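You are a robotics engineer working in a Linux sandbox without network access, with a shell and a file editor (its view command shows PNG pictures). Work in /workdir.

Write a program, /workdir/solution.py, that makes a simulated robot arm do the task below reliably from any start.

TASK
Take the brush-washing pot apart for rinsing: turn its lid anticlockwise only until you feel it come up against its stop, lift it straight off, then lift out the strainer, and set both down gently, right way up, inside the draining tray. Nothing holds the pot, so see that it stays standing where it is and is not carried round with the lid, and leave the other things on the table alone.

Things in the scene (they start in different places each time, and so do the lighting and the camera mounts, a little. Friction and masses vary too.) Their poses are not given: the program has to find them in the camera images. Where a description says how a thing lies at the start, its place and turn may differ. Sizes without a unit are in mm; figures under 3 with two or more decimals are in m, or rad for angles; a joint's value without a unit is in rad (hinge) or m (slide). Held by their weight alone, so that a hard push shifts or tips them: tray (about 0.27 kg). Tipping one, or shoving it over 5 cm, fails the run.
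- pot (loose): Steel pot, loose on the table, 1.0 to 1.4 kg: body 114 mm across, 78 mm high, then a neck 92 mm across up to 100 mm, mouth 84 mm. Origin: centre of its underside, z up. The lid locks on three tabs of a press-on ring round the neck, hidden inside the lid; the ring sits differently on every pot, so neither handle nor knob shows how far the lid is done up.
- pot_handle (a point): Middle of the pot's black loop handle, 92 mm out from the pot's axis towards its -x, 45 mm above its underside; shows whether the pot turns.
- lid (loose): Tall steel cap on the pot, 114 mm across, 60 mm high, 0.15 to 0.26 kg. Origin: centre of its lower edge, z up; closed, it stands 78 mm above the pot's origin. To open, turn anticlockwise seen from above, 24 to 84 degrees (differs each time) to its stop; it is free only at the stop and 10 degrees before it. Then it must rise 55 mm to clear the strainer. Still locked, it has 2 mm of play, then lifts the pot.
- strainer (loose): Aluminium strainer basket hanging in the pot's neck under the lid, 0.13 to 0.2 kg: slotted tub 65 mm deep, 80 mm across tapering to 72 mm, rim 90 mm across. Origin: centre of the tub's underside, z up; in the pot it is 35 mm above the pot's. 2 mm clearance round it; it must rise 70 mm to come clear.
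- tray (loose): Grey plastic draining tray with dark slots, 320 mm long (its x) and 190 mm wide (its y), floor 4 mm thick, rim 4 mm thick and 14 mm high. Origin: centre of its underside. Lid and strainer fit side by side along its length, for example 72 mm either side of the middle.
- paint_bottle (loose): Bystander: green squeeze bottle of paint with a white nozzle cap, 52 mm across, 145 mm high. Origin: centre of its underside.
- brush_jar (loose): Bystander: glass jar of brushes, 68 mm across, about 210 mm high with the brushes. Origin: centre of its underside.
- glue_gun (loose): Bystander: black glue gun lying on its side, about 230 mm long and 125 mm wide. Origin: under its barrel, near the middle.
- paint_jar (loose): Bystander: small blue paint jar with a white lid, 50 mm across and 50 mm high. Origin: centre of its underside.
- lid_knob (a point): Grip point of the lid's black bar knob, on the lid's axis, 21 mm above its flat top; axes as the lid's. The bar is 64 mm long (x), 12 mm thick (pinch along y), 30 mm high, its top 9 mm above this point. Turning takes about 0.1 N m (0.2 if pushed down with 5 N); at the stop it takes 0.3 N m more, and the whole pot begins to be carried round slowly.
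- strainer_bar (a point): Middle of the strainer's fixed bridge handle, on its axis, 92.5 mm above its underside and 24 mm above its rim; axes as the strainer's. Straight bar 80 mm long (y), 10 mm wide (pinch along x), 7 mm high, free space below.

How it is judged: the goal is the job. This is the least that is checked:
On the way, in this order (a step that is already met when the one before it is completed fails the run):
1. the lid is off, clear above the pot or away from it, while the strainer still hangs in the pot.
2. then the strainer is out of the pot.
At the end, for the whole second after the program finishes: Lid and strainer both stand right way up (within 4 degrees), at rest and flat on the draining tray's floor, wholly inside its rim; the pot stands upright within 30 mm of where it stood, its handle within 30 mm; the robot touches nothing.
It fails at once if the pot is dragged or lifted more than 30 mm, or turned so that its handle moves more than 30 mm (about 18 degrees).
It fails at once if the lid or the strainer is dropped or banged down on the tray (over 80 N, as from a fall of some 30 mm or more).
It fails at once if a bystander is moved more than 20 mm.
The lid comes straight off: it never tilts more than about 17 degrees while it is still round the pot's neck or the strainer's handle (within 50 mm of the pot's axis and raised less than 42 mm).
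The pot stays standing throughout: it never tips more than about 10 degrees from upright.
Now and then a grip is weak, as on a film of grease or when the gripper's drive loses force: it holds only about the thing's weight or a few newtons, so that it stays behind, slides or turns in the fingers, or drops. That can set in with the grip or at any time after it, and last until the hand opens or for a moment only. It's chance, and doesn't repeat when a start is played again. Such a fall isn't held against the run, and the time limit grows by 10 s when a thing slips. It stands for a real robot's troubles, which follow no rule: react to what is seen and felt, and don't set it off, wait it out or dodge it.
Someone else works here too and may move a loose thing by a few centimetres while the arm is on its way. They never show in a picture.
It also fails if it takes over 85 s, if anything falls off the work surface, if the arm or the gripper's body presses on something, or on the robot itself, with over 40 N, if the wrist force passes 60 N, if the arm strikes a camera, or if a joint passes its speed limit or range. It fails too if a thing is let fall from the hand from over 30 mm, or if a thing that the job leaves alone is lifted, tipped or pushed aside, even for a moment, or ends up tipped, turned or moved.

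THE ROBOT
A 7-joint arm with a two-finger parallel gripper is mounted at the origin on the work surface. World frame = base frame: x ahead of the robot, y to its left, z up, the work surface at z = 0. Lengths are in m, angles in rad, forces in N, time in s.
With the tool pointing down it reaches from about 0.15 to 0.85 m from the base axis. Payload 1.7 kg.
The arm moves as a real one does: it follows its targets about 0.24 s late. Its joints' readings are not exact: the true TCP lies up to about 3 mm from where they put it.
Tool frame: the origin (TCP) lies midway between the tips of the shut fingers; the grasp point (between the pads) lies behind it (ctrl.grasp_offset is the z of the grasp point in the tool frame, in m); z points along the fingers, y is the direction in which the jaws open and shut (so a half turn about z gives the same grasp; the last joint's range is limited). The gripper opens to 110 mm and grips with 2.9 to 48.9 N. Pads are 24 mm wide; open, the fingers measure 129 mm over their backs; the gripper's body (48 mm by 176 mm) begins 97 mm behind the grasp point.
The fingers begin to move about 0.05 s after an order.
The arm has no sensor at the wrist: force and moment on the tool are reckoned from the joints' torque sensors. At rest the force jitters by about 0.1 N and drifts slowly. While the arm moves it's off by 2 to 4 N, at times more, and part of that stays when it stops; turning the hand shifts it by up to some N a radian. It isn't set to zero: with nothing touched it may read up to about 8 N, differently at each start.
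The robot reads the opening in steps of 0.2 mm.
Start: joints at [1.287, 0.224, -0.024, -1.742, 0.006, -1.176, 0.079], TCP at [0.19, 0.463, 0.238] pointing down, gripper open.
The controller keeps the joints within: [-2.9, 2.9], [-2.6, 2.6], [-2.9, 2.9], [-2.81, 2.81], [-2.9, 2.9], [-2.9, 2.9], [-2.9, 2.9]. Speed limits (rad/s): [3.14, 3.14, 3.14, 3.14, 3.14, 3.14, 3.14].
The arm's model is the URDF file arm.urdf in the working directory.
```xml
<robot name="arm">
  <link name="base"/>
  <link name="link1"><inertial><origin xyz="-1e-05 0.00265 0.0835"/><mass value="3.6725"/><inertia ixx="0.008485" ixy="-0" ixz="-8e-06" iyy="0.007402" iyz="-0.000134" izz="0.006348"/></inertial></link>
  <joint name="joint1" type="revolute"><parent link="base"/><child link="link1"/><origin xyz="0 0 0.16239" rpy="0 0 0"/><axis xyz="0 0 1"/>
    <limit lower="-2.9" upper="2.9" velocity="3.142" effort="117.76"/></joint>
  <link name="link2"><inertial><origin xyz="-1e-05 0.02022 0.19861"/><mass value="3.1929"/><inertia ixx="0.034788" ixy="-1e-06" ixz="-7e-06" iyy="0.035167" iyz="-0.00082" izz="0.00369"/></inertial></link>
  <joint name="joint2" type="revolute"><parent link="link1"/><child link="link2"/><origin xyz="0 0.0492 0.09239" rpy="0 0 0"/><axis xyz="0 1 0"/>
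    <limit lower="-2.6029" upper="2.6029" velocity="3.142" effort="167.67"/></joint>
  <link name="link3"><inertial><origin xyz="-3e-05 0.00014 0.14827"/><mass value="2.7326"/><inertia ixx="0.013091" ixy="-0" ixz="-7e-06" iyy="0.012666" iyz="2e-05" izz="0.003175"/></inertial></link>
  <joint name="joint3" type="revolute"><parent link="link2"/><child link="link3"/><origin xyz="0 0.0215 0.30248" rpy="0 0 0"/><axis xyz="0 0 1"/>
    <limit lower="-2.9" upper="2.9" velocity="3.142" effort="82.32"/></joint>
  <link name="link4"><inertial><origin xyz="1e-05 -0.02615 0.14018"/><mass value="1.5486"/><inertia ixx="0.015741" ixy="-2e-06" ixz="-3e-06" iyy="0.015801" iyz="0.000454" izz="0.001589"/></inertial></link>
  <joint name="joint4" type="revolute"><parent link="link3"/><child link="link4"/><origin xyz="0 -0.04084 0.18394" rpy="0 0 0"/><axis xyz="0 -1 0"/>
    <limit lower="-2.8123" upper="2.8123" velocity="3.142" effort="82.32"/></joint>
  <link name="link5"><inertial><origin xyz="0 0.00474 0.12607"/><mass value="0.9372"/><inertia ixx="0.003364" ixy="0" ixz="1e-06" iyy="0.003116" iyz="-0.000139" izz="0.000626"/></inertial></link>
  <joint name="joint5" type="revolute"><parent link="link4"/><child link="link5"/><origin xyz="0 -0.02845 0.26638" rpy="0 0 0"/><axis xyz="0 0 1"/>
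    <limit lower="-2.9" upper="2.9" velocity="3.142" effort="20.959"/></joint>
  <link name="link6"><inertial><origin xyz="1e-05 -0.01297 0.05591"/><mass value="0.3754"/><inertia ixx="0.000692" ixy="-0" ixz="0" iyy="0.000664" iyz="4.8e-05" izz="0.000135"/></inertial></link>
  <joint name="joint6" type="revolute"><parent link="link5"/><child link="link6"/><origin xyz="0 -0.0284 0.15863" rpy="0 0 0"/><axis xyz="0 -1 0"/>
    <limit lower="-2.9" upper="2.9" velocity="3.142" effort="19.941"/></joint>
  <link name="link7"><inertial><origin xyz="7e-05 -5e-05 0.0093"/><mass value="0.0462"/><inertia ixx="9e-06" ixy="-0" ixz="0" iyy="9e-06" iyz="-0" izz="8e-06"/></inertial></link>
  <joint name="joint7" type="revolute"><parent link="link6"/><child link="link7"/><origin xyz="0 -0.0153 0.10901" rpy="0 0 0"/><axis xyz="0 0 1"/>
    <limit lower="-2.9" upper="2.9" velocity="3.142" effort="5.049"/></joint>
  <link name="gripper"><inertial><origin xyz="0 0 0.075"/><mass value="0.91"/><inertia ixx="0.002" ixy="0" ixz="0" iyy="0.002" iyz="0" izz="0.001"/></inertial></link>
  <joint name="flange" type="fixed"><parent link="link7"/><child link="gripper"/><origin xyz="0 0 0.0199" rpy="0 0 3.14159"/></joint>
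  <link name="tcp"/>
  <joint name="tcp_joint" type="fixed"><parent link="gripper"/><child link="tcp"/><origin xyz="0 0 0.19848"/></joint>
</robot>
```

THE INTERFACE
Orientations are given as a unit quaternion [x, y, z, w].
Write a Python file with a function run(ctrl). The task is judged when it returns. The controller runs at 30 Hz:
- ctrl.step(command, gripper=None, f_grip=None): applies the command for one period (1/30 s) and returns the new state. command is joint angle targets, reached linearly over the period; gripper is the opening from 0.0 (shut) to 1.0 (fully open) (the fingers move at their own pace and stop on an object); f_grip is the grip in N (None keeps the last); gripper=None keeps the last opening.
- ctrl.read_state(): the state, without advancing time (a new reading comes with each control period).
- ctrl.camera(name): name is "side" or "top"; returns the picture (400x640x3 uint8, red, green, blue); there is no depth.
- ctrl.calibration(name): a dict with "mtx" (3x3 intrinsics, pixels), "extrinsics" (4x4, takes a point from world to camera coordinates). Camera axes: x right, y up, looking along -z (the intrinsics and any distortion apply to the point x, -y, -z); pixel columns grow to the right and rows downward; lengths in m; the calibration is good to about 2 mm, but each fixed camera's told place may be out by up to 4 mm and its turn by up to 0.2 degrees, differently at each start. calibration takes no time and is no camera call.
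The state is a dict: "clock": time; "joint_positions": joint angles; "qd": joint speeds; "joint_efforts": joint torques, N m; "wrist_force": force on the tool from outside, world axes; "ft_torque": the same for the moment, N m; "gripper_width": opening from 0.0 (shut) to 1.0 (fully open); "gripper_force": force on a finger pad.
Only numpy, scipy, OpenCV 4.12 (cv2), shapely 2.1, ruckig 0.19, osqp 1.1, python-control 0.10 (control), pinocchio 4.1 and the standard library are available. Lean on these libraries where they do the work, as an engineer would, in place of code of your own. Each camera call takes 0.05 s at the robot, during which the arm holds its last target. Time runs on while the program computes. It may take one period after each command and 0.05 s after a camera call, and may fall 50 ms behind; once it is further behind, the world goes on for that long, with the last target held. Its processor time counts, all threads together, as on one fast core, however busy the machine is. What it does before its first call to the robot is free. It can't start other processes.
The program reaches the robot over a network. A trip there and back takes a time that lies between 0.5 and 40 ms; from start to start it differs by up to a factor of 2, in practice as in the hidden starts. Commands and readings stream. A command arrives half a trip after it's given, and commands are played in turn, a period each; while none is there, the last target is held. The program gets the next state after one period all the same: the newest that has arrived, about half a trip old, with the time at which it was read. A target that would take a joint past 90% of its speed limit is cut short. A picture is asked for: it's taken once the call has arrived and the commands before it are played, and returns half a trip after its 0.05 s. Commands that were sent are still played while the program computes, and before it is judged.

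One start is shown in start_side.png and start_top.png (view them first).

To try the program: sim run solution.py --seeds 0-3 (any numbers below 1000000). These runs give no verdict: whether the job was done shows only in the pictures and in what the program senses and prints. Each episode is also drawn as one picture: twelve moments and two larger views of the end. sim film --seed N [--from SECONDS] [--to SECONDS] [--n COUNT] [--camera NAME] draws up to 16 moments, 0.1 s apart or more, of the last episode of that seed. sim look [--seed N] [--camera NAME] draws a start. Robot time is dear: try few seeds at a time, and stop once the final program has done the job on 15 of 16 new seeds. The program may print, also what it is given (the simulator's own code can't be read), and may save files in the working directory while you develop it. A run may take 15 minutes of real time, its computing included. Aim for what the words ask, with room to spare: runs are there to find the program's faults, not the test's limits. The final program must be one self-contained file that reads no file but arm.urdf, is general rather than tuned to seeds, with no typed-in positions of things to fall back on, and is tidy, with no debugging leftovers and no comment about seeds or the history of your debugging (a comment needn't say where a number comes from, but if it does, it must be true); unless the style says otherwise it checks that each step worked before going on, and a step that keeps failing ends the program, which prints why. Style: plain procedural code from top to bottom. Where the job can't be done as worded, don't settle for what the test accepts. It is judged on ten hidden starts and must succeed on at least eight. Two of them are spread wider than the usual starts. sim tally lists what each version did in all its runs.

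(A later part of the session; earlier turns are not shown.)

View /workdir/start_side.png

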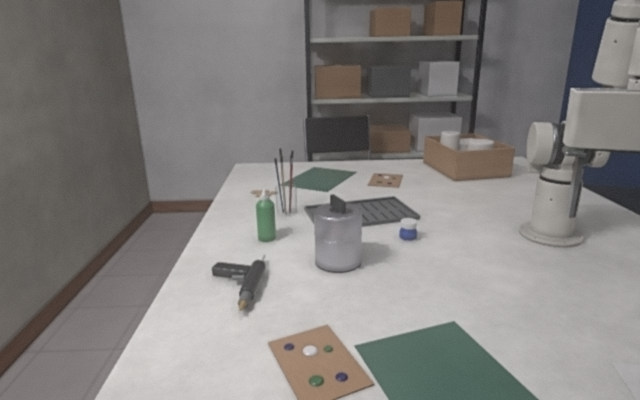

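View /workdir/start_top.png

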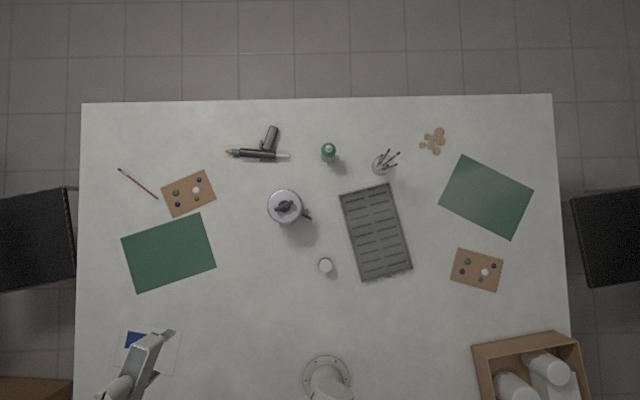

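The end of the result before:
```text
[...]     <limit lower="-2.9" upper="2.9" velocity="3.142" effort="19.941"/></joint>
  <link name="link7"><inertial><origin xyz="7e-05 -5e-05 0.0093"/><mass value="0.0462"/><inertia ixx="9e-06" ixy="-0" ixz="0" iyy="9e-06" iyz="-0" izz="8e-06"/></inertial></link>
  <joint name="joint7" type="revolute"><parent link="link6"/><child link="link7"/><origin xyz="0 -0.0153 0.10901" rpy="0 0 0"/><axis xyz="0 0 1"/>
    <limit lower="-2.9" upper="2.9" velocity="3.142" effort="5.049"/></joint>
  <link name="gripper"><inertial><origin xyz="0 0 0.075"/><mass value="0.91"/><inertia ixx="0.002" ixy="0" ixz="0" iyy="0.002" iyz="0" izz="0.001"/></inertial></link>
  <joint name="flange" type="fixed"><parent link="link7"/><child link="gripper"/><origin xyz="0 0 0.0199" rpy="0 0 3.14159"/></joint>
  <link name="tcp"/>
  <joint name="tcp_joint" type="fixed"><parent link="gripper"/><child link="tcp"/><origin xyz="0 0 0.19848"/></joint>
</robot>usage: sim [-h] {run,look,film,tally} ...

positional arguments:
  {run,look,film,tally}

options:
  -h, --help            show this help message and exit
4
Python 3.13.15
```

```bash
cd /workdir; for c in run look film tally; do sim $c -h; done; ls pics; python -c "import matplotlib; print('mpl')"; python -c "import PIL; print('pil')"; sim look --seed 1; ls pics
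```

```bash
cd /workdir; python -c "
import cv2,numpy as np
a=cv2.imread('start_top.png')[110:300,210:430];b=cv2.imread('start_side.png')[130:320,200:420]
cv2.imwrite('/tmp/z.png',cv2.resize(np.hstack([a,b]),None,fx=4,fy=4,interpolation=cv2.INTER_CUBIC))"
```

View /tmp/z.png

```text
usage: sim run [-h] [--seeds SEEDS] [--film] program

positional arguments:
  program

options:
  -h, --help     show this help message and exit
  --seeds SEEDS
  --film
usage: sim look [-h] [--seed SEED] [--camera CAMERA]

options:
  -h, --help       show this help message and exit
  --seed SEED
  --camera CAMERA
usage: sim film [-h] [--seed SEED] [--from START] [--to STOP] [--n N]
                [--camera CAMERA]

options:
  -h, --help       show this help message and exit
  --seed SEED
  --from START
  --to STOP
  --n N
  --camera CAMERA
usage: sim tally [-h] [program]

positional arguments:
  program

options:
  -h, --help  show this help message and exit
mpl
pil
picture: /workdir/pics/look_1.png
look_1.png
```

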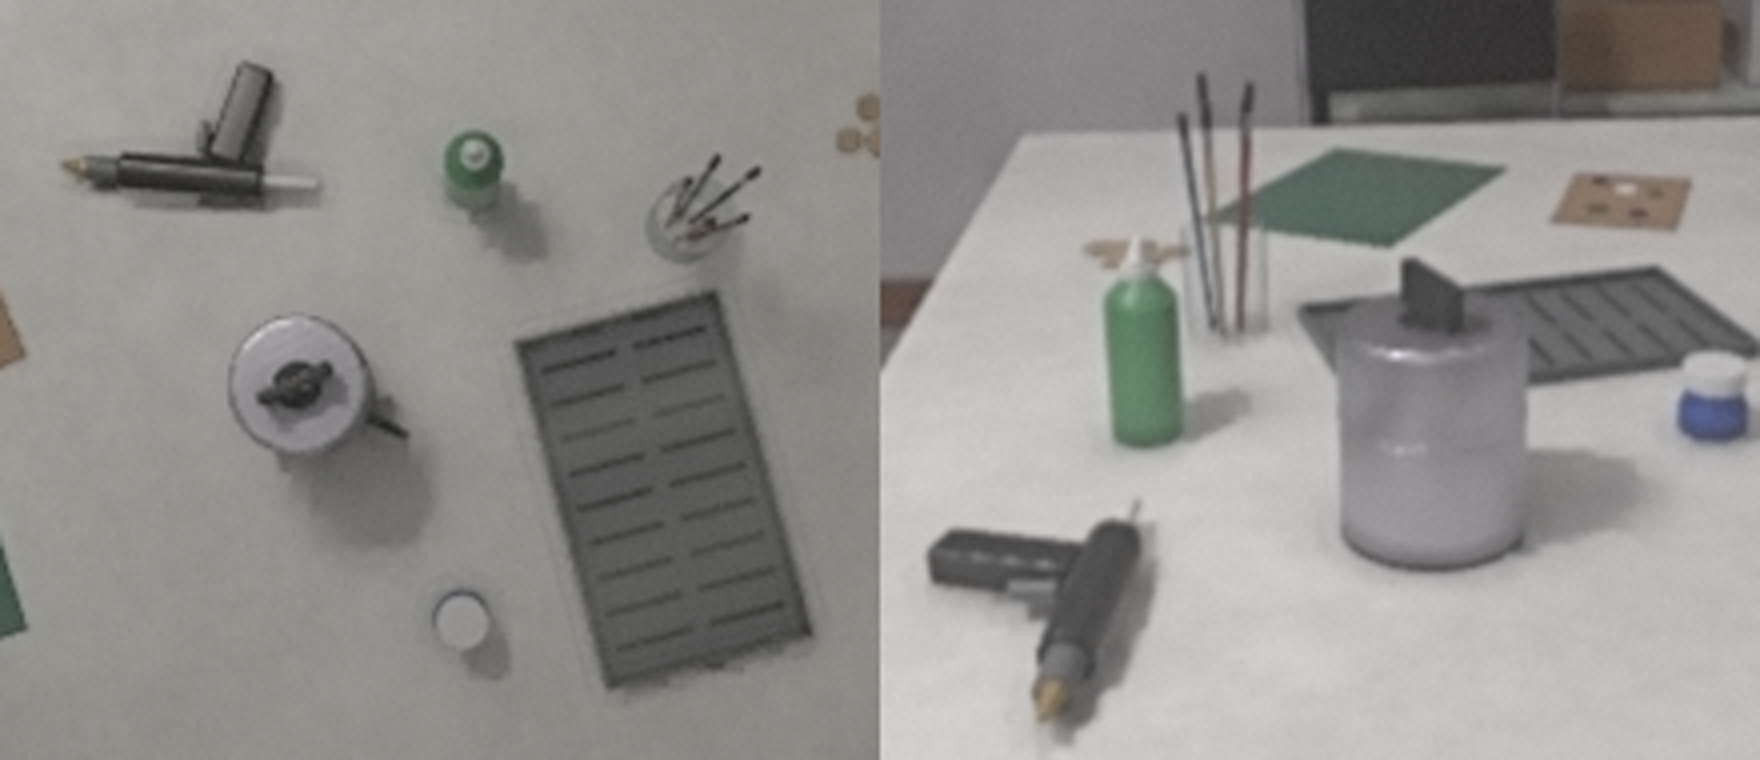

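View /workdir/pics/look_1.png

```bash
cd /workdir; mkdir -p data; cat > grab.py <<'E'
import numpy as np, pickle, os, time
def run(ctrl):
    s=ctrl.read_state()
    d={c:[ctrl.camera(c) for _ in range(3)] for c in('top','side')}
    d['cal']={c:ctrl.calibration(c) for c in('top','side')}
    n=len([f for f in os.listdir('data') if f.startswith('g')])
    pickle.dump(d,open('data/g%d_%d.pkl'%(n,int(abs(d['cal']['top']['extrinsics'][0][3])*1e6)),'wb'))
    print(s,d['cal'],ctrl.grasp_offset,[a for a in dir(ctrl) if a[0]!='_'])
E
time sim run grab.py --seeds 0-1; ls data pics
```

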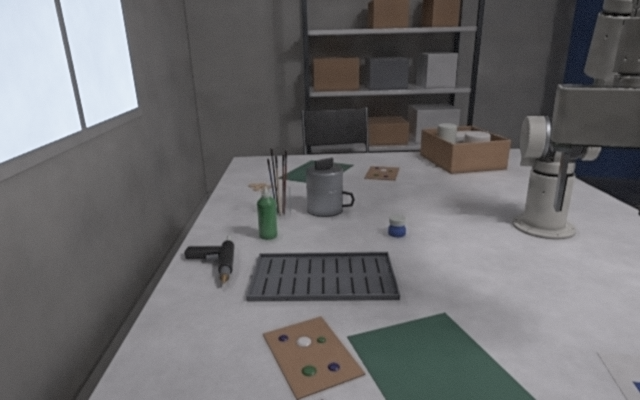

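```text
seed 0: ran (1.62 s)
  peaks (forces smoothed over 0.04 s; joint_speed as a share of its limit): {'wrist_N': 0.02, 'joint_speed': 0.0}
  printed:
    {'clock': 0.0, 'joint_positions': array([ 1.28668476,  0.22360074, -0.02382565, -1.74297783,  0.00580595,
           -1.17580043,  0.07922831]), 'qd': array([-8.58905061e-04, -4.84852672e-04, -5.58086257e-04,  9.45697759e-05,
            4.02222526e-04,  1.26685830e-03,  2.72225512e-04]), 'joint_efforts': array([  0.75114582, -22.20695684,  -0.1674487 ,  10.41961885,
            -0.08090744,  -0.53080759,  -0.10509342]), 'wrist_force': array([ 1.97693341,  1.41608011, -2.21988332]), 'ft_torque': array([ 0.17580757, -0.42353519, -0.11398975]), 'gripper_force': 0.0, 'gripper_width': 1.0001087547580207} {'top': {'mtx': array([[354.06227166,   0.        , 322.82175662],
           [  0.        , 354.06227166, 193.84110213],
           [  0.        ,   0.        ,   1.        ]]), 'extrinsics': array([[-0.0059284 , -0.99997993,  0.00223414, -0.01071083],
           [ 0.99643157, -0.00571922,  0.08421052, -0.64239634],
           [-0.08419605,  0.0027254 ,  0.99644548, -1.20137695],
           [ 0.        ,  0.        ,  0.        ,  1.        ]])}, 'side': {'mtx': array([[428.46334033,   0.        , 316.55982303],
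           [  0.        , 428.46334033, 194.77193254],
           [  0.        ,   0.        ,   1.        ]]), 'extrinsics': array([[-0.9998066 ,  0.00895474,  0.0175095 ,  0.63629314],
           [ 0.01351999, -0.33360527,  0.9426159 , -0.12044875],
           [ 0.01428214,  0.94267032,  0.33341968, -1.18317355],
           [ 0.        ,  0.        ,  0.        ,  1.        ]])}} -0.0115 ['MotionError', 'calibration', 'camera', 'grasp_offset', 'read_state', 'step']
seed 1: ran (1.62 s)
  peaks (forces smoothed over 0.04 s; joint_speed as a share of its limit): {'wrist_N': 0.02, 'joint_speed': 0.0}
  printed:
    {'clock': 0.0, 'joint_positions': array([ 1.28670296,  0.22361742, -0.02385103, -1.74299595,  0.00581109,
           -1.1757523 ,  0.07919234]), 'qd': array([-0.0007356 , -0.0001717 ,  0.0010507 ,  0.00082405,  0.00050807,
            0.0006268 ,  0.00051381]), 'joint_efforts': array([  0.49410061, -20.91607627,  -0.06700845,  11.6838489 ,
            -0.53995795,   0.54014396,  -0.12237893]), 'wrist_force': array([-0.44764736, -3.04945465, -0.61828018]), 'ft_torque': array([-0.1163503 ,  0.03712993, -0.12664457]), 'gripper_force': 0.0, 'gripper_width': 1.0001087547580207} {'top': {'mtx': array([[354.06227166,   0.        , 322.82175662],
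           [  0.        , 354.06227166, 193.84110213],
           [  0.        ,   0.        ,   1.        ]]), 'extrinsics': array([[-2.01863661e-02, -9.99795379e-01, -1.30802917e-03,
             1.09484908e-02],
           [ 9.95395905e-01, -2.02201152e-02,  9.36917218e-02,
            -6.40822585e-01],
           [-9.36989990e-02,  5.89288518e-04,  9.95600397e-01,
            -1.21918431e+00],
           [ 0.00000000e+00,  0.00000000e+00,  0.00000000e+00,
             1.00000000e+00]])}, 'side': {'mtx': array([[428.46334033,   0.        , 316.55982303],
           [  0.        , 428.46334033, 194.77193254],
           [  0.        ,   0.        ,   1.        ]]), 'extrinsics': array([[-0.9993978 ,  0.02686308, -0.02196399,  0.63591925],
           [-0.02984488, -0.34256159,  0.93902121, -0.08904158],
           [ 0.01770098,  0.93911125,  0.34315702, -1.20495224],
           [ 0.        ,  0.        ,  0.        ,  1.        ]])}} -0.0115 ['MotionError', 'calibration', 'camera', 'grasp_offset', 'read_state', 'step']
2 run
data:
g0_10948.pkl
g1_10710.pkl

pics:
look_1.png

real	0m3.140s
user	0m0.027s
sys	0m0.000s
```

```bash
cd /workdir; for s in $(seq 2 17); do sim look --seed $s --camera top >/dev/null; mv pics/look_$s*.png /tmp/top_$s.png;  sim look --seed $s --camera side >/dev/null; mv pics/look_$s*.png /tmp/side_$s.png; done; python -c "
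import cv2,numpy as np
for c,sl in (('top',np.s_[80:340,140:520]),('side',np.s_[100:360,140:520])):
  im=[cv2.imread('/tmp/%s_%d.png'%(c,s))[sl] for s in range(2,18)]
  cv2.imwrite('/tmp/m_%s.png'%c,cv2.resize(np.vstack([np.hstack(im[i*4:i*4+4]) for i in range(4)]),None,fx=1.3,fy=1.3))"
```

View /tmp/m_top.png

View /tmp/m_side.png

```text
mv: cannot stat 'pics/look_2*.png': No such file or directory
mv: cannot stat 'pics/look_3*.png': No such file or directory
mv: cannot stat 'pics/look_4*.png': No such file or directory
mv: cannot stat 'pics/look_5*.png': No such file or directory
mv: cannot stat 'pics/look_6*.png': No such file or directory
mv: cannot stat 'pics/look_7*.png': No such file or directory
mv: cannot stat 'pics/look_8*.png': No such file or directory
mv: cannot stat 'pics/look_9*.png': No such file or directory
mv: cannot stat 'pics/look_10*.png': No such file or directory
mv: cannot stat 'pics/look_11*.png': No such file or directory
mv: cannot stat 'pics/look_12*.png': No such file or directory
mv: cannot stat 'pics/look_13*.png': No such file or directory
mv: cannot stat 'pics/look_14*.png': No such file or directory
mv: cannot stat 'pics/look_15*.png': No such file or directory
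mv: cannot stat 'pics/look_16*.png': No such file or directory
mv: cannot stat 'pics/look_17*.png': No such file or directory
[ WARN:0@0.185] global loadsave.cpp:275 findDecoder imread_('/tmp/side_2.png'): can't open/read file: check file path/integrity
Traceback (most recent call last):
  File "<string>", line 4, in <module>
    im=[cv2.imread('/tmp/%s_%d.png'%(c,s))[sl] for s in range(2,18)]
        ~~~~~~~~~~~~~~~~~~~~~~~~~~~~~~~~~~^^^^
TypeError: 'NoneType' object is not subscriptable
```

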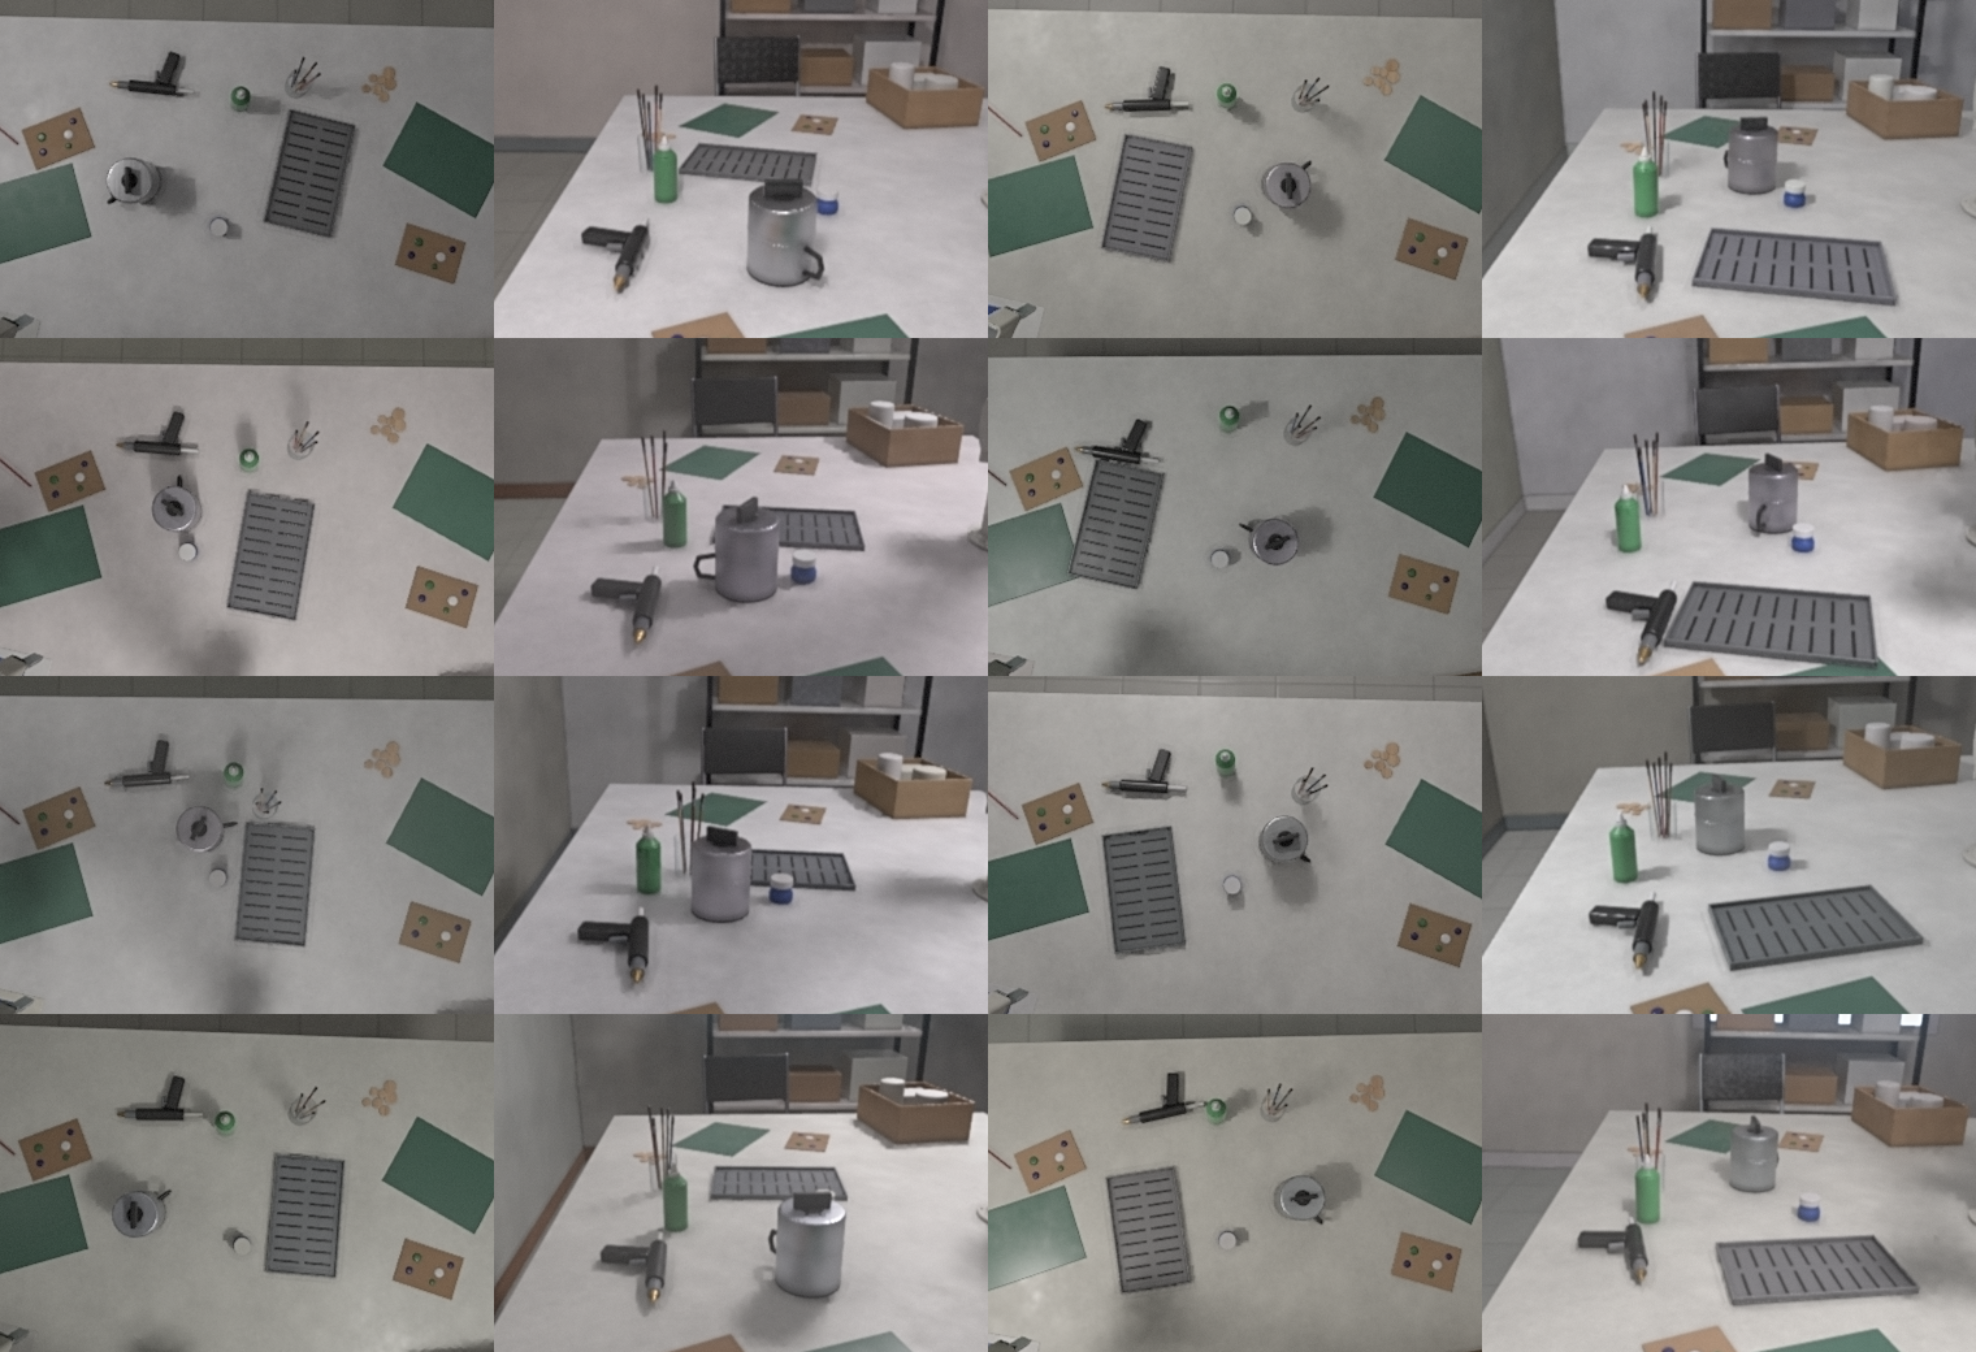

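```text
The path /tmp/m_side.png does not exist. Please provide a valid path.
```

```bash
cd /workdir; ls pics; sim look --seed 3 --camera top; sim look --seed 3 --camera side;  cat > grab.py <<'E'
import numpy as np, pickle
def run(ctrl):
    d={c:[ctrl.camera(c) for _ in range(2)] for c in('top','side')}
    d['cal']={c:ctrl.calibration(c) for c in('top','side')}
    n='data/g_%d.pkl'%(int(abs(d['cal']['top']['extrinsics'][0][3])*1e7))
    pickle.dump(d,open(n,'wb'));print(n)
E
sim run grab.py --seeds 2-17 | grep -E "seed|data"
```

```text
look_1.png
look_18.png
look_19.png
look_20.png
look_21.png
look_22.png
look_23.png
look_24.png
look_25.png
look_26.png
look_27.png
look_28.png
look_29.png
look_30.png
look_31.png
look_32.png
look_33.png
picture: /workdir/pics/look_34.png
picture: /workdir/pics/look_35.png
seed 2: ran (1.51 s)
    data/g_251709.pkl
seed 3: ran (1.51 s)
    data/g_4551.pkl
seed 4: ran (1.51 s)
    data/g_25352.pkl
seed 5: ran (1.51 s)
    data/g_29613.pkl
seed 6: ran (1.51 s)
    data/g_239153.pkl
seed 7: ran (1.51 s)
    data/g_71417.pkl
seed 8: ran (1.52 s)
    data/g_374389.pkl
seed 9: ran (1.51 s)
    data/g_89122.pkl
seed 10: ran (1.51 s)
    data/g_340840.pkl
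seed 11: ran (1.51 s)
    data/g_127147.pkl
seed 12: ran (1.51 s)
    data/g_165699.pkl
seed 13: ran (1.51 s)
    data/g_38387.pkl
seed 14: ran (1.51 s)
    data/g_259517.pkl
seed 15: ran (1.51 s)
    data/g_12282.pkl
seed 16: ran (1.51 s)
    data/g_199642.pkl
seed 17: ran (1.51 s)
    data/g_34885.pkl
```

```bash
cd /workdir/data; i=2; for n in 251709 4551 25352 29613 239153 71417 374389 89122 340840 127147 165699 38387 259517 12282 199642 34885; do mv g_$n.pkl s$i.pkl; i=$((i+1)); done; mv g0_10948.pkl s1.pkl; mv g1_10710.pkl s0.pkl; cd ..; cat > /tmp/v.py <<'E'
import cv2,numpy as np,pickle
def proj(cal,P):
    E=cal['extrinsics'];c=P@E[:3,:3].T+E[:3,3];c=c*[1,-1,-1];u=c@cal['mtx'].T;return u[...,:2]/u[...,2:]
ims=[]
for s in range(18):
    d=pickle.load(open('data/s%d.pkl'%s,'rb'));cal=d['cal']['top']
    print(s,[np.round(np.linalg.inv(d['cal'][c]['extrinsics'])[:3,3],3) for c in('top','side')], np.std(d['top'][0].astype(float)-d['top'][1])/1.414)
    X,Y=np.meshgrid(np.arange(.85,.15,-.002),np.arange(.45,-.45,-.002),indexing='ij')
    u=proj(cal,np.stack([X,Y,0*X+.138],-1)).astype(np.float32)
    ims.append(cv2.remap(d['top'][0],u[...,0],u[...,1],cv2.INTER_CUBIC)[...,::-1])
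cv2.imwrite('/tmp/a.png',np.vstack([np.hstack(ims[i*4:i*4+4]) for i in range(4)]))
E
python /tmp/v.py
```

View /tmp/a.png

```text
0 [array([ 0.539, -0.011,  1.251]), array([0.655, 1.069, 0.497])] 1.6215972535188323
1 [array([ 5.240e-01, -1.000e-03,  1.274e+00]), array([0.654, 1.084, 0.511])] 1.643846252306971
2 [array([0.534, 0.017, 1.277]), array([0.65 , 1.087, 0.532])] 1.9564314315417437
3 [array([ 0.547, -0.   ,  1.278]), array([0.634, 1.091, 0.497])] 1.7404546527819302
4 [array([ 0.525, -0.014,  1.278]), array([0.67 , 1.058, 0.526])] 1.681230600806432
5 [array([0.533, 0.011, 1.265]), array([0.638, 1.081, 0.515])] 1.9357652097632359
6 [array([ 0.561, -0.015,  1.266]), array([0.656, 1.068, 0.509])] 1.8500525511977188
7 [array([ 0.521, -0.01 ,  1.257]), array([0.637, 1.064, 0.516])] 1.6946670858313588
8 [array([0.555, 0.009, 1.268]), array([0.67 , 1.072, 0.534])] 1.9759713561106065
9 [array([ 0.532, -0.002,  1.278]), array([0.668, 1.085, 0.52 ])] 1.7182755466787982
10 [array([ 0.559, -0.009,  1.284]), array([0.672, 1.087, 0.535])] 1.8976080278527507
11 [array([ 0.531, -0.009,  1.284]), array([0.661, 1.068, 0.537])] 1.6420575452325616
12 [array([0.543, 0.006, 1.267]), array([0.638, 1.087, 0.528])] 1.6897926370892549
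13 [array([ 0.557, -0.004,  1.279]), array([0.641, 1.076, 0.525])] 1.8459762066508247
14 [array([ 0.554, -0.003,  1.27 ]), array([0.646, 1.066, 0.515])] 2.020085166957399
15 [array([0.529, 0.004, 1.278]), array([0.65 , 1.08 , 0.527])] 1.613212689137232
16 [array([ 0.535, -0.023,  1.275]), array([0.672, 1.059, 0.501])] 1.6695905432297862
17 [array([0.562, 0.01 , 1.264]), array([0.651, 1.061, 0.499])] 1.681706971933505
```

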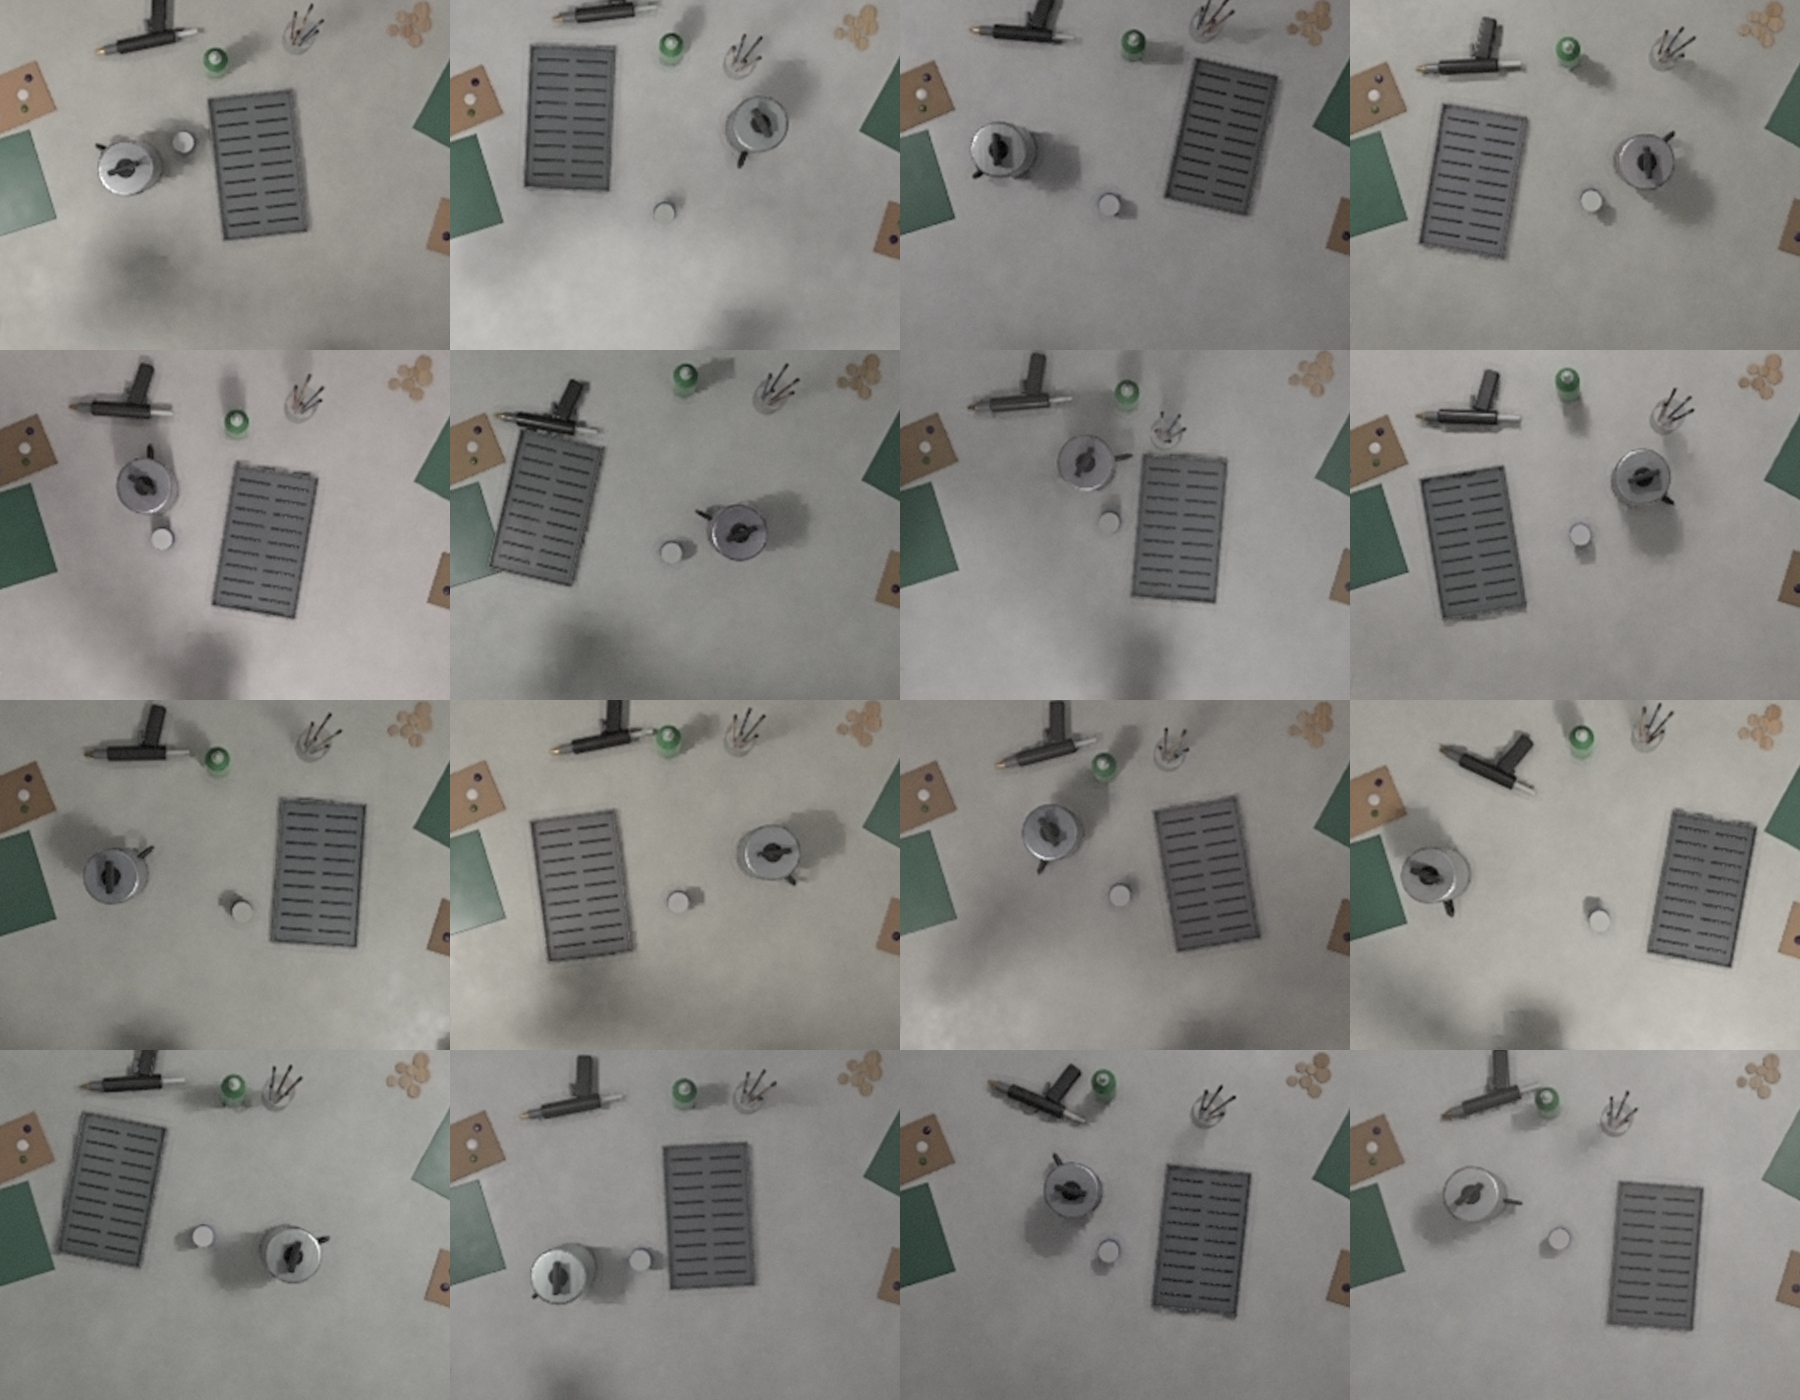

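```bash
cd /workdir; cat > /tmp/v.py <<'E'
import cv2,numpy as np,pickle,time
def proj(cal,P):
    E=cal['extrinsics'];c=P@E[:3,:3].T+E[:3,3];c=c*[1,-1,-1];u=c@cal['mtx'].T;return u[...,:2]/u[...,2:]
def rect(img,cal,xs,ys,z):
    X,Y=np.meshgrid(xs,ys,indexing='ij')
    u=proj(cal,np.stack([X,Y,0*X+z],-1)).astype(np.float32)
    return cv2.remap(img,u[...,0],u[...,1],cv2.INTER_CUBIC)
ims=[]
for s in range(18):
    d=pickle.load(open('data/s%d.pkl'%s,'rb'));cal=d['cal']['top']
    im=np.mean(d['top'],0).astype(np.float32)
    xs,ys=np.arange(.85,.15,-.002),np.arange(.45,-.45,-.002)
    g=np.log(rect(im,cal,xs,ys,.145).mean(-1)+5)
    r=np.hypot(*np.mgrid[-30:31,-30:31])*2
    k=((r>36)&(r<50))/((r>36)&(r<50)).sum()-(r<16)/(r<16).sum()
    sc=cv2.filter2D(g,-1,k)
    gx,gy=cv2.Sobel(g,-1,1,0)/8,cv2.Sobel(g,-1,0,1)/8
    R=0
    for a in np.arange(0,360,10)*np.pi/180:
        R=R+np.roll(np.minimum(abs(gx*np.cos(a)+gy*np.sin(a)),.06),(-int(round(28*np.sin(a))),-int(round(28*np.cos(a)))),(0,1))/36
    T=np.maximum(sc,0)*R
    i,j=np.unravel_index(T.argmax(),T.shape);T2=T.copy();T2[max(0,i-20):i+20,max(0,j-20):j+20]=0
    print(s,xs[i],ys[j],T.max(),T2.max())
    o=np.arange(.075,-.075,-.0006)
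    a=rect(im,cal,xs[i]+o,ys[j]+o,.145)
    u=proj(d['cal']['side'],np.array([xs[i],ys[j],.1]))
    b=cv2.resize(cv2.getRectSubPix(np.mean(d['side'],0).astype(np.uint8),(90,90),tuple(u)),a.shape[:2],interpolation=cv2.INTER_CUBIC)
    ims.append(np.hstack([a*1.4,b])[...,::-1])
cv2.imwrite('/tmp/a.png',np.vstack([np.hstack(ims[i*4:i*4+4]) for i in range(4)]))
E
python /tmp/v.py
```

View /tmp/a.png

```text
0 0.5159999999999997 0.1999999999999998 0.05266015282535716 0.015624533035804359
1 0.6019999999999998 -0.17200000000000054 0.04455493322678705 0.014350746281189871
2 0.5519999999999997 0.24999999999999983 0.08124181075862351 0.018370096549645106
3 0.5259999999999997 -0.14400000000000052 0.053760939270971066 0.017390190236541973
4 0.5779999999999997 0.16199999999999976 0.05136773426254148 0.017659039112132752
5 0.48399999999999965 -0.1280000000000005 0.04968490972037215 0.02227405052713374
6 0.6259999999999998 0.07799999999999968 0.033721592010269356 0.013301044755404723
7 0.5959999999999998 -0.1360000000000005 0.05285011580839232 0.015614281428304039
8 0.49799999999999967 0.22799999999999981 0.04976912965631393 0.019400204441439327
9 0.5459999999999997 -0.19400000000000056 0.051140589514932513 0.020778691820523647
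10 0.5879999999999997 0.14999999999999974 0.04060741412607847 0.01355838556260045
11 0.49999999999999967 0.29199999999999987 0.05957325882937024 0.017411490651817043
12 0.4379999999999996 -0.1340000000000005 0.06902310296942443 0.01816293888827044
13 0.3959999999999996 0.23399999999999982 0.05329222527694365 0.013585129340823694
14 0.5699999999999997 0.10999999999999971 0.056882248706978784 0.022885725338050906
15 0.5639999999999997 0.2079999999999998 0.0383003178444916 0.012557705920862685
16 0.48199999999999965 -0.3200000000000007 0.07517413209780108 0.012099851311895851
17 0.4499999999999996 0.11599999999999971 0.03340249602813776 0.013437736213427438
[ WARN:0@0.755] global loadsave.cpp:1063 imwrite_ Unsupported depth image for selected encoder is fallbacked to CV_8U.
```

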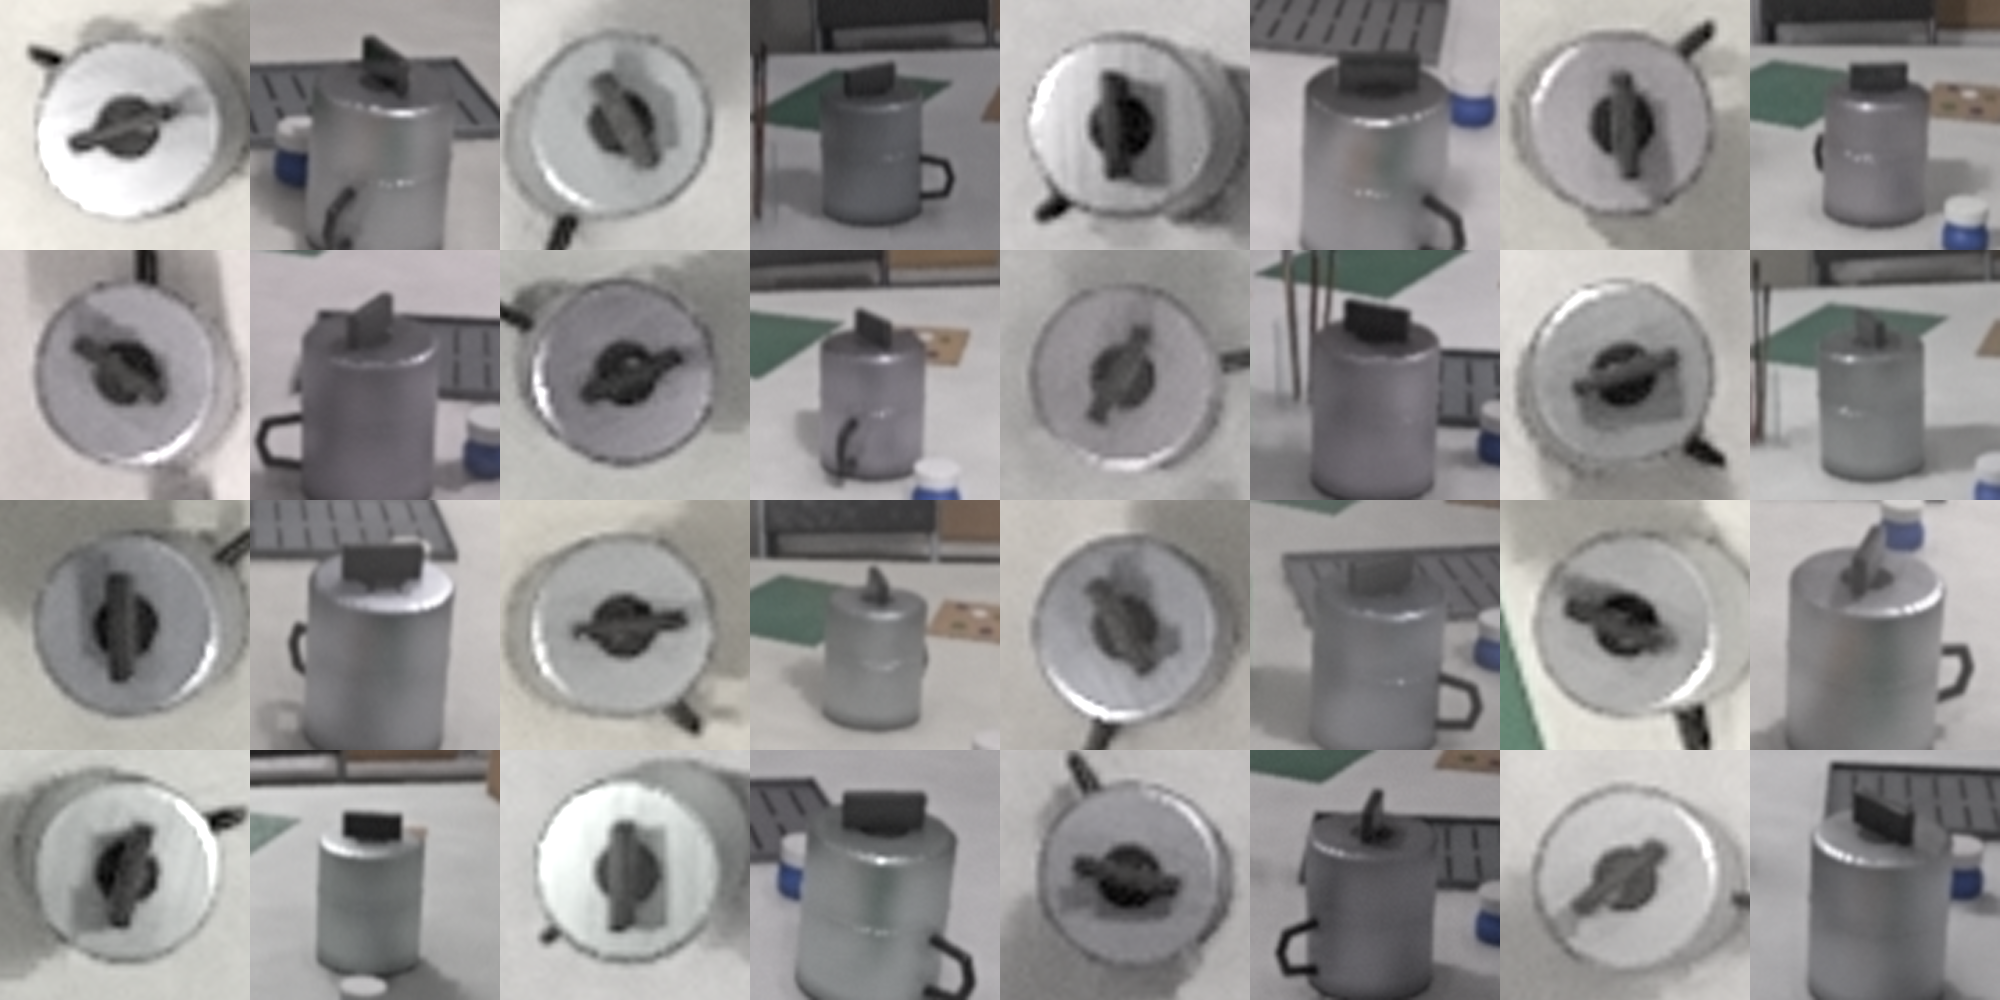

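```bash
cd /workdir; cat > base.py <<'E'
import numpy as np, cv2, pickle, pinocchio as pin
from types import SimpleNamespace
from scipy.optimize import least_squares
DT=1/30
MODEL=pin.buildModelFromUrdf('arm.urdf');DATA=MODEL.createData();TCP=MODEL.getFrameId('tcp')
def fk(q):
    pin.framesForwardKinematics(MODEL,DATA,q);M=DATA.oMf[TCP];return M.translation.copy(),M.rotation.copy()
def rot(yaw):
    c,s=np.cos(yaw),np.sin(yaw);return np.array([[c,s,0],[s,-c,0],[0,0,-1.]])
def ik(q,p,yaw):
    q=q.copy();free=[0,1,3,4,5,6]
    for _ in range(20):
        t,R=fk(q);e=np.r_[p-t,pin.log3(rot(yaw)@R.T)]
        if abs(e).max()<1e-6:break
        J=pin.computeFrameJacobian(MODEL,DATA,q,TCP,pin.LOCAL_WORLD_ALIGNED)[:,free]
        q[free]+=np.linalg.solve(J,e)
    return q
def proj(cal,P):
    E=cal['extrinsics'];c=P@E[:3,:3].T+E[:3,3];c=c*[1,-1,-1];u=c@cal['mtx'].T;return u[...,:2]/u[...,2:]
def rect(img,cal,xs,ys,z):
    X,Y=np.meshgrid(xs,ys,indexing='ij')
    u=proj(cal,np.stack([X,Y,0*X+z],-1)).astype(np.float32)
    return cv2.remap(img,u[...,0],u[...,1],cv2.INTER_CUBIC)
def find_lid(im,cal,z=.138):
    xs,ys=np.arange(.15,.85,.002),np.arange(-.45,.45,.002)
    im=im.mean(-1).astype(np.float32)
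    g=np.log(rect(im,cal,xs,ys,z)+5)
    r=np.hypot(*np.mgrid[-30:31,-30:31])*2
    k=((r>36)&(r<50))/((r>36)&(r<50)).sum()-(r<16)/(r<16).sum()
    sc=cv2.filter2D(g,-1,k)
    gx,gy=cv2.Sobel(g,-1,1,0)/8,cv2.Sobel(g,-1,0,1)/8
    R=0
    for a in np.arange(0,360,10)*np.pi/180:
        R=R+np.roll(np.minimum(abs(gx*np.cos(a)+gy*np.sin(a)),.06),(-int(round(28*np.sin(a))),-int(round(28*np.cos(a)))),(0,1))/36
    T=np.maximum(sc,0)*R
    i,j=np.unravel_index(T.argmax(),T.shape)
    o=np.arange(-.046,.0461,.0015);c=np.array([xs[i],ys[j]])
    p=rect(im,cal,c[0]+o,c[1]+o,z);P=np.stack(np.meshgrid(o,o,indexing='ij'),-1);r=np.linalg.norm(P,axis=-1)
    hi=np.median(p[(r>.036)&(r<.046)]);lo=np.percentile(p[r<.016],70)
    D=np.clip((lo+.6*(hi-lo)-p)/(.5*(hi-lo)),0,1)[r<.046];P=P[r<.046]+c
    eye=np.linalg.inv(cal['extrinsics'])[:3,3]
    def res(v):
        d=np.linalg.norm(P-v[:2],axis=-1)-.019
        for h in(.003,.015,.03):
            Q=(P+(eye[:2]-P)*h/(eye[2]-z)-v[:2])@rot(v[2])[:2,:2]
            d=np.minimum(d,np.maximum(abs(Q[:,0])-.032,abs(Q[:,1])-.006))
        return .5-.5*np.tanh(d/.002)-D
    a=min(np.arange(0,np.pi,.15),key=lambda a:(res(np.r_[c,a])**2).sum())
    f=least_squares(res,np.r_[c,a],x_scale=[.001,.001,.03])
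    return f.x
E
cat > exp1.py <<'E'
exec(open('base.py').read())
def run(ctrl):
    s=ctrl.read_state();S=SimpleNamespace(q=s['joint_positions'].copy(),s=s);S.p,R=fk(S.q);S.yaw=np.arctan2(R[1,0],R[0,0])
    L=[];I={};tag=['']
    def tick(p=None,yaw=None,g=None,f=None):
        if p is not None:S.p=np.array(p)
        if yaw is not None:S.yaw=yaw
        S.q=ik(S.q,S.p,S.yaw);S.s=ctrl.step(S.q,None if g is None else g/.11,f)
        L.append(dict(S.s,tag=tag[0],p=S.p.copy(),yaw=S.yaw,q=S.q.copy(),pm=fk(S.s['joint_positions'])[0],g=g));return S.s
    def wait(t,g=None,f=None):
        for _ in range(round(t*30)):tick(g=g,f=f)
    def move(p,yaw,T):
        p0,y0=S.p.copy(),S.yaw;n=round(T*30)
        for i in range(1,n+1):
            u=i/n;u=u**3*(10-15*u+6*u*u);tick(p0+(np.array(p)-p0)*u,y0+(yaw-y0)*u)
    def snap(n):I[n]={c:ctrl.camera(c) for c in('top','side')}
    I['cal']={c:ctrl.calibration(c) for c in('top','side')}
    snap('start');x,y,a=find_lid(I['start']['top'],I['cal']['top']);print(x,y,a,S.yaw,S.q)
    az=np.arctan2(y,x);mid=S.yaw-S.q[0]+az
    a=mid-.6+(a-mid+.6+np.pi/2)%np.pi-np.pi/2
    tag[0]='go';move(S.p+[0,0,.04],S.yaw,.5);move([x,y,.22],a+np.pi/2,2.5);print(S.q);wait(.3);snap('hover')
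    c=np.array([x,y,.150])
    for name,yaw,size in(('end',a+np.pi/2,.064),('side',a,.012)):
        tag[0]='down';wait(.1,size+.034,2.9);move(c+[0,0,.03],yaw,1);move(c,yaw,.8);wait(.5)
        ax=rot(yaw)[:,1]
        for k in range(2):
            tag[0]=name;F0=np.mean([tick()['wrist_force'] for _ in range(6)],0)
            w=S.s['gripper_width']*.11
            while w>size-.006: w-=.001;tick(g=w)
            wait(.4);F=S.s['wrist_force']-F0;w=S.s['gripper_width']*.11
            print(name,w,F@ax,F,S.s['gripper_force'])
            c=c-np.sign(F@ax)*ax*(w-size)/2*(-1)
            wait(.3,size+.016);move(c,yaw,.4);wait(.4)
        wait(.3,size+.03);
        if name=='end':move(c+[0,0,.03],yaw,.6)
    print(c-[x,y,0])
    tag[0]='grip';wait(.6,0,5);wait(.5,0,30);snap('grip')
    tag[0]='turn';T=[]
    for i in range(200):
        s=tick(yaw=S.yaw+np.radians(15)/30);T.append(s['ft_torque'][2])
        if i>30 and np.mean(T[-2:])<np.median(T[20:30])-.17:break
    print('stop',i/2);tag[0]='back';move(c,S.yaw-np.radians(8),.3);wait(.7);snap('turned')
    tag[0]='lift';F0=S.s['wrist_force'][2];move(c+[0,0,.008],S.yaw,1);wait(.6);print(S.s['wrist_force'][2]-F0)
    if S.s['wrist_force'][2]-F0>-6:
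        move(c+[0,0,.075],S.yaw,1.5);wait(.5);tag[0]='away'
        d=np.array([.33,y,.22]);move(d,S.yaw,1.5);wait(.5);snap('open')
        tag[0]='place';d[2]=.085;move(d,S.yaw,1.5);wait(.5);F=[]
        for i in range(70):
            F.append(tick(S.p-[0,0,.01/30])['wrist_force'][2])
            if i>15 and F[-1]-np.median(F[8:15])>5:break
        wait(.7);wait(.5,.04);move(S.p+[0,0,.1],S.yaw,1);move([.25,.3*np.sign(y),.25],S.yaw,1.2);wait(.3);snap('end')
    pickle.dump((L,I),open('data/e1_%d.pkl'%(x*1000),'wb'))
E
sim run exp1.py --seeds 3; ls data pics | grep -v look
```

```text
seed 3: ran (27.82 s)
  peaks (forces smoothed over 0.04 s; joint_speed as a share of its limit): {'wrist_N': 7.6, 'joint_speed': 0.83}; upsets: ['tray was moved 25 mm at 1.9 s']
  printed:
    0.5259972730219353 -0.144610909821117 0.13974688704459876 1.1819890269755218 [ 1.2867098   0.22361477 -0.02385751 -1.7429816   0.00583558 -1.17576189
      0.07921021]
    [-0.17216774  0.3259224  -0.02385751 -1.65322666  0.00832207 -1.16254254
     -1.90861427]
    end 0.064173645096973 1.251382215624362 [1.18775671 0.53990433 0.4755728 ] 2.899999733308505
    end 0.064173645096973 1.8491211263359344 [1.7774219  0.63913579 0.10322283] 2.9008246026205597
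    side 0.015626699293094074 -5.188082678968217 [-2.18142526  4.93231025  4.57219753] 2.8680619408214625
    side 0.011876291462751496 -0.3727637026755844 [ 0.83992408  0.49458033 -1.28019436] 2.8956029936671257
    [-7.20178435e-05  1.75860800e-03  1.50000000e-01]
    stop 31.0
    -8.486371460408508
seed 3 drawn, picture: /workdir/pics/film_19_3.png
1 run
data:
e1_525.pkl
s0.pkl
s1.pkl
s10.pkl
s11.pkl
s12.pkl
s13.pkl
s14.pkl
s15.pkl
s16.pkl
s17.pkl
s2.pkl
s3.pkl
s4.pkl
s5.pkl
s6.pkl
s7.pkl
s8.pkl
s9.pkl

pics:
film_19_3.png
```

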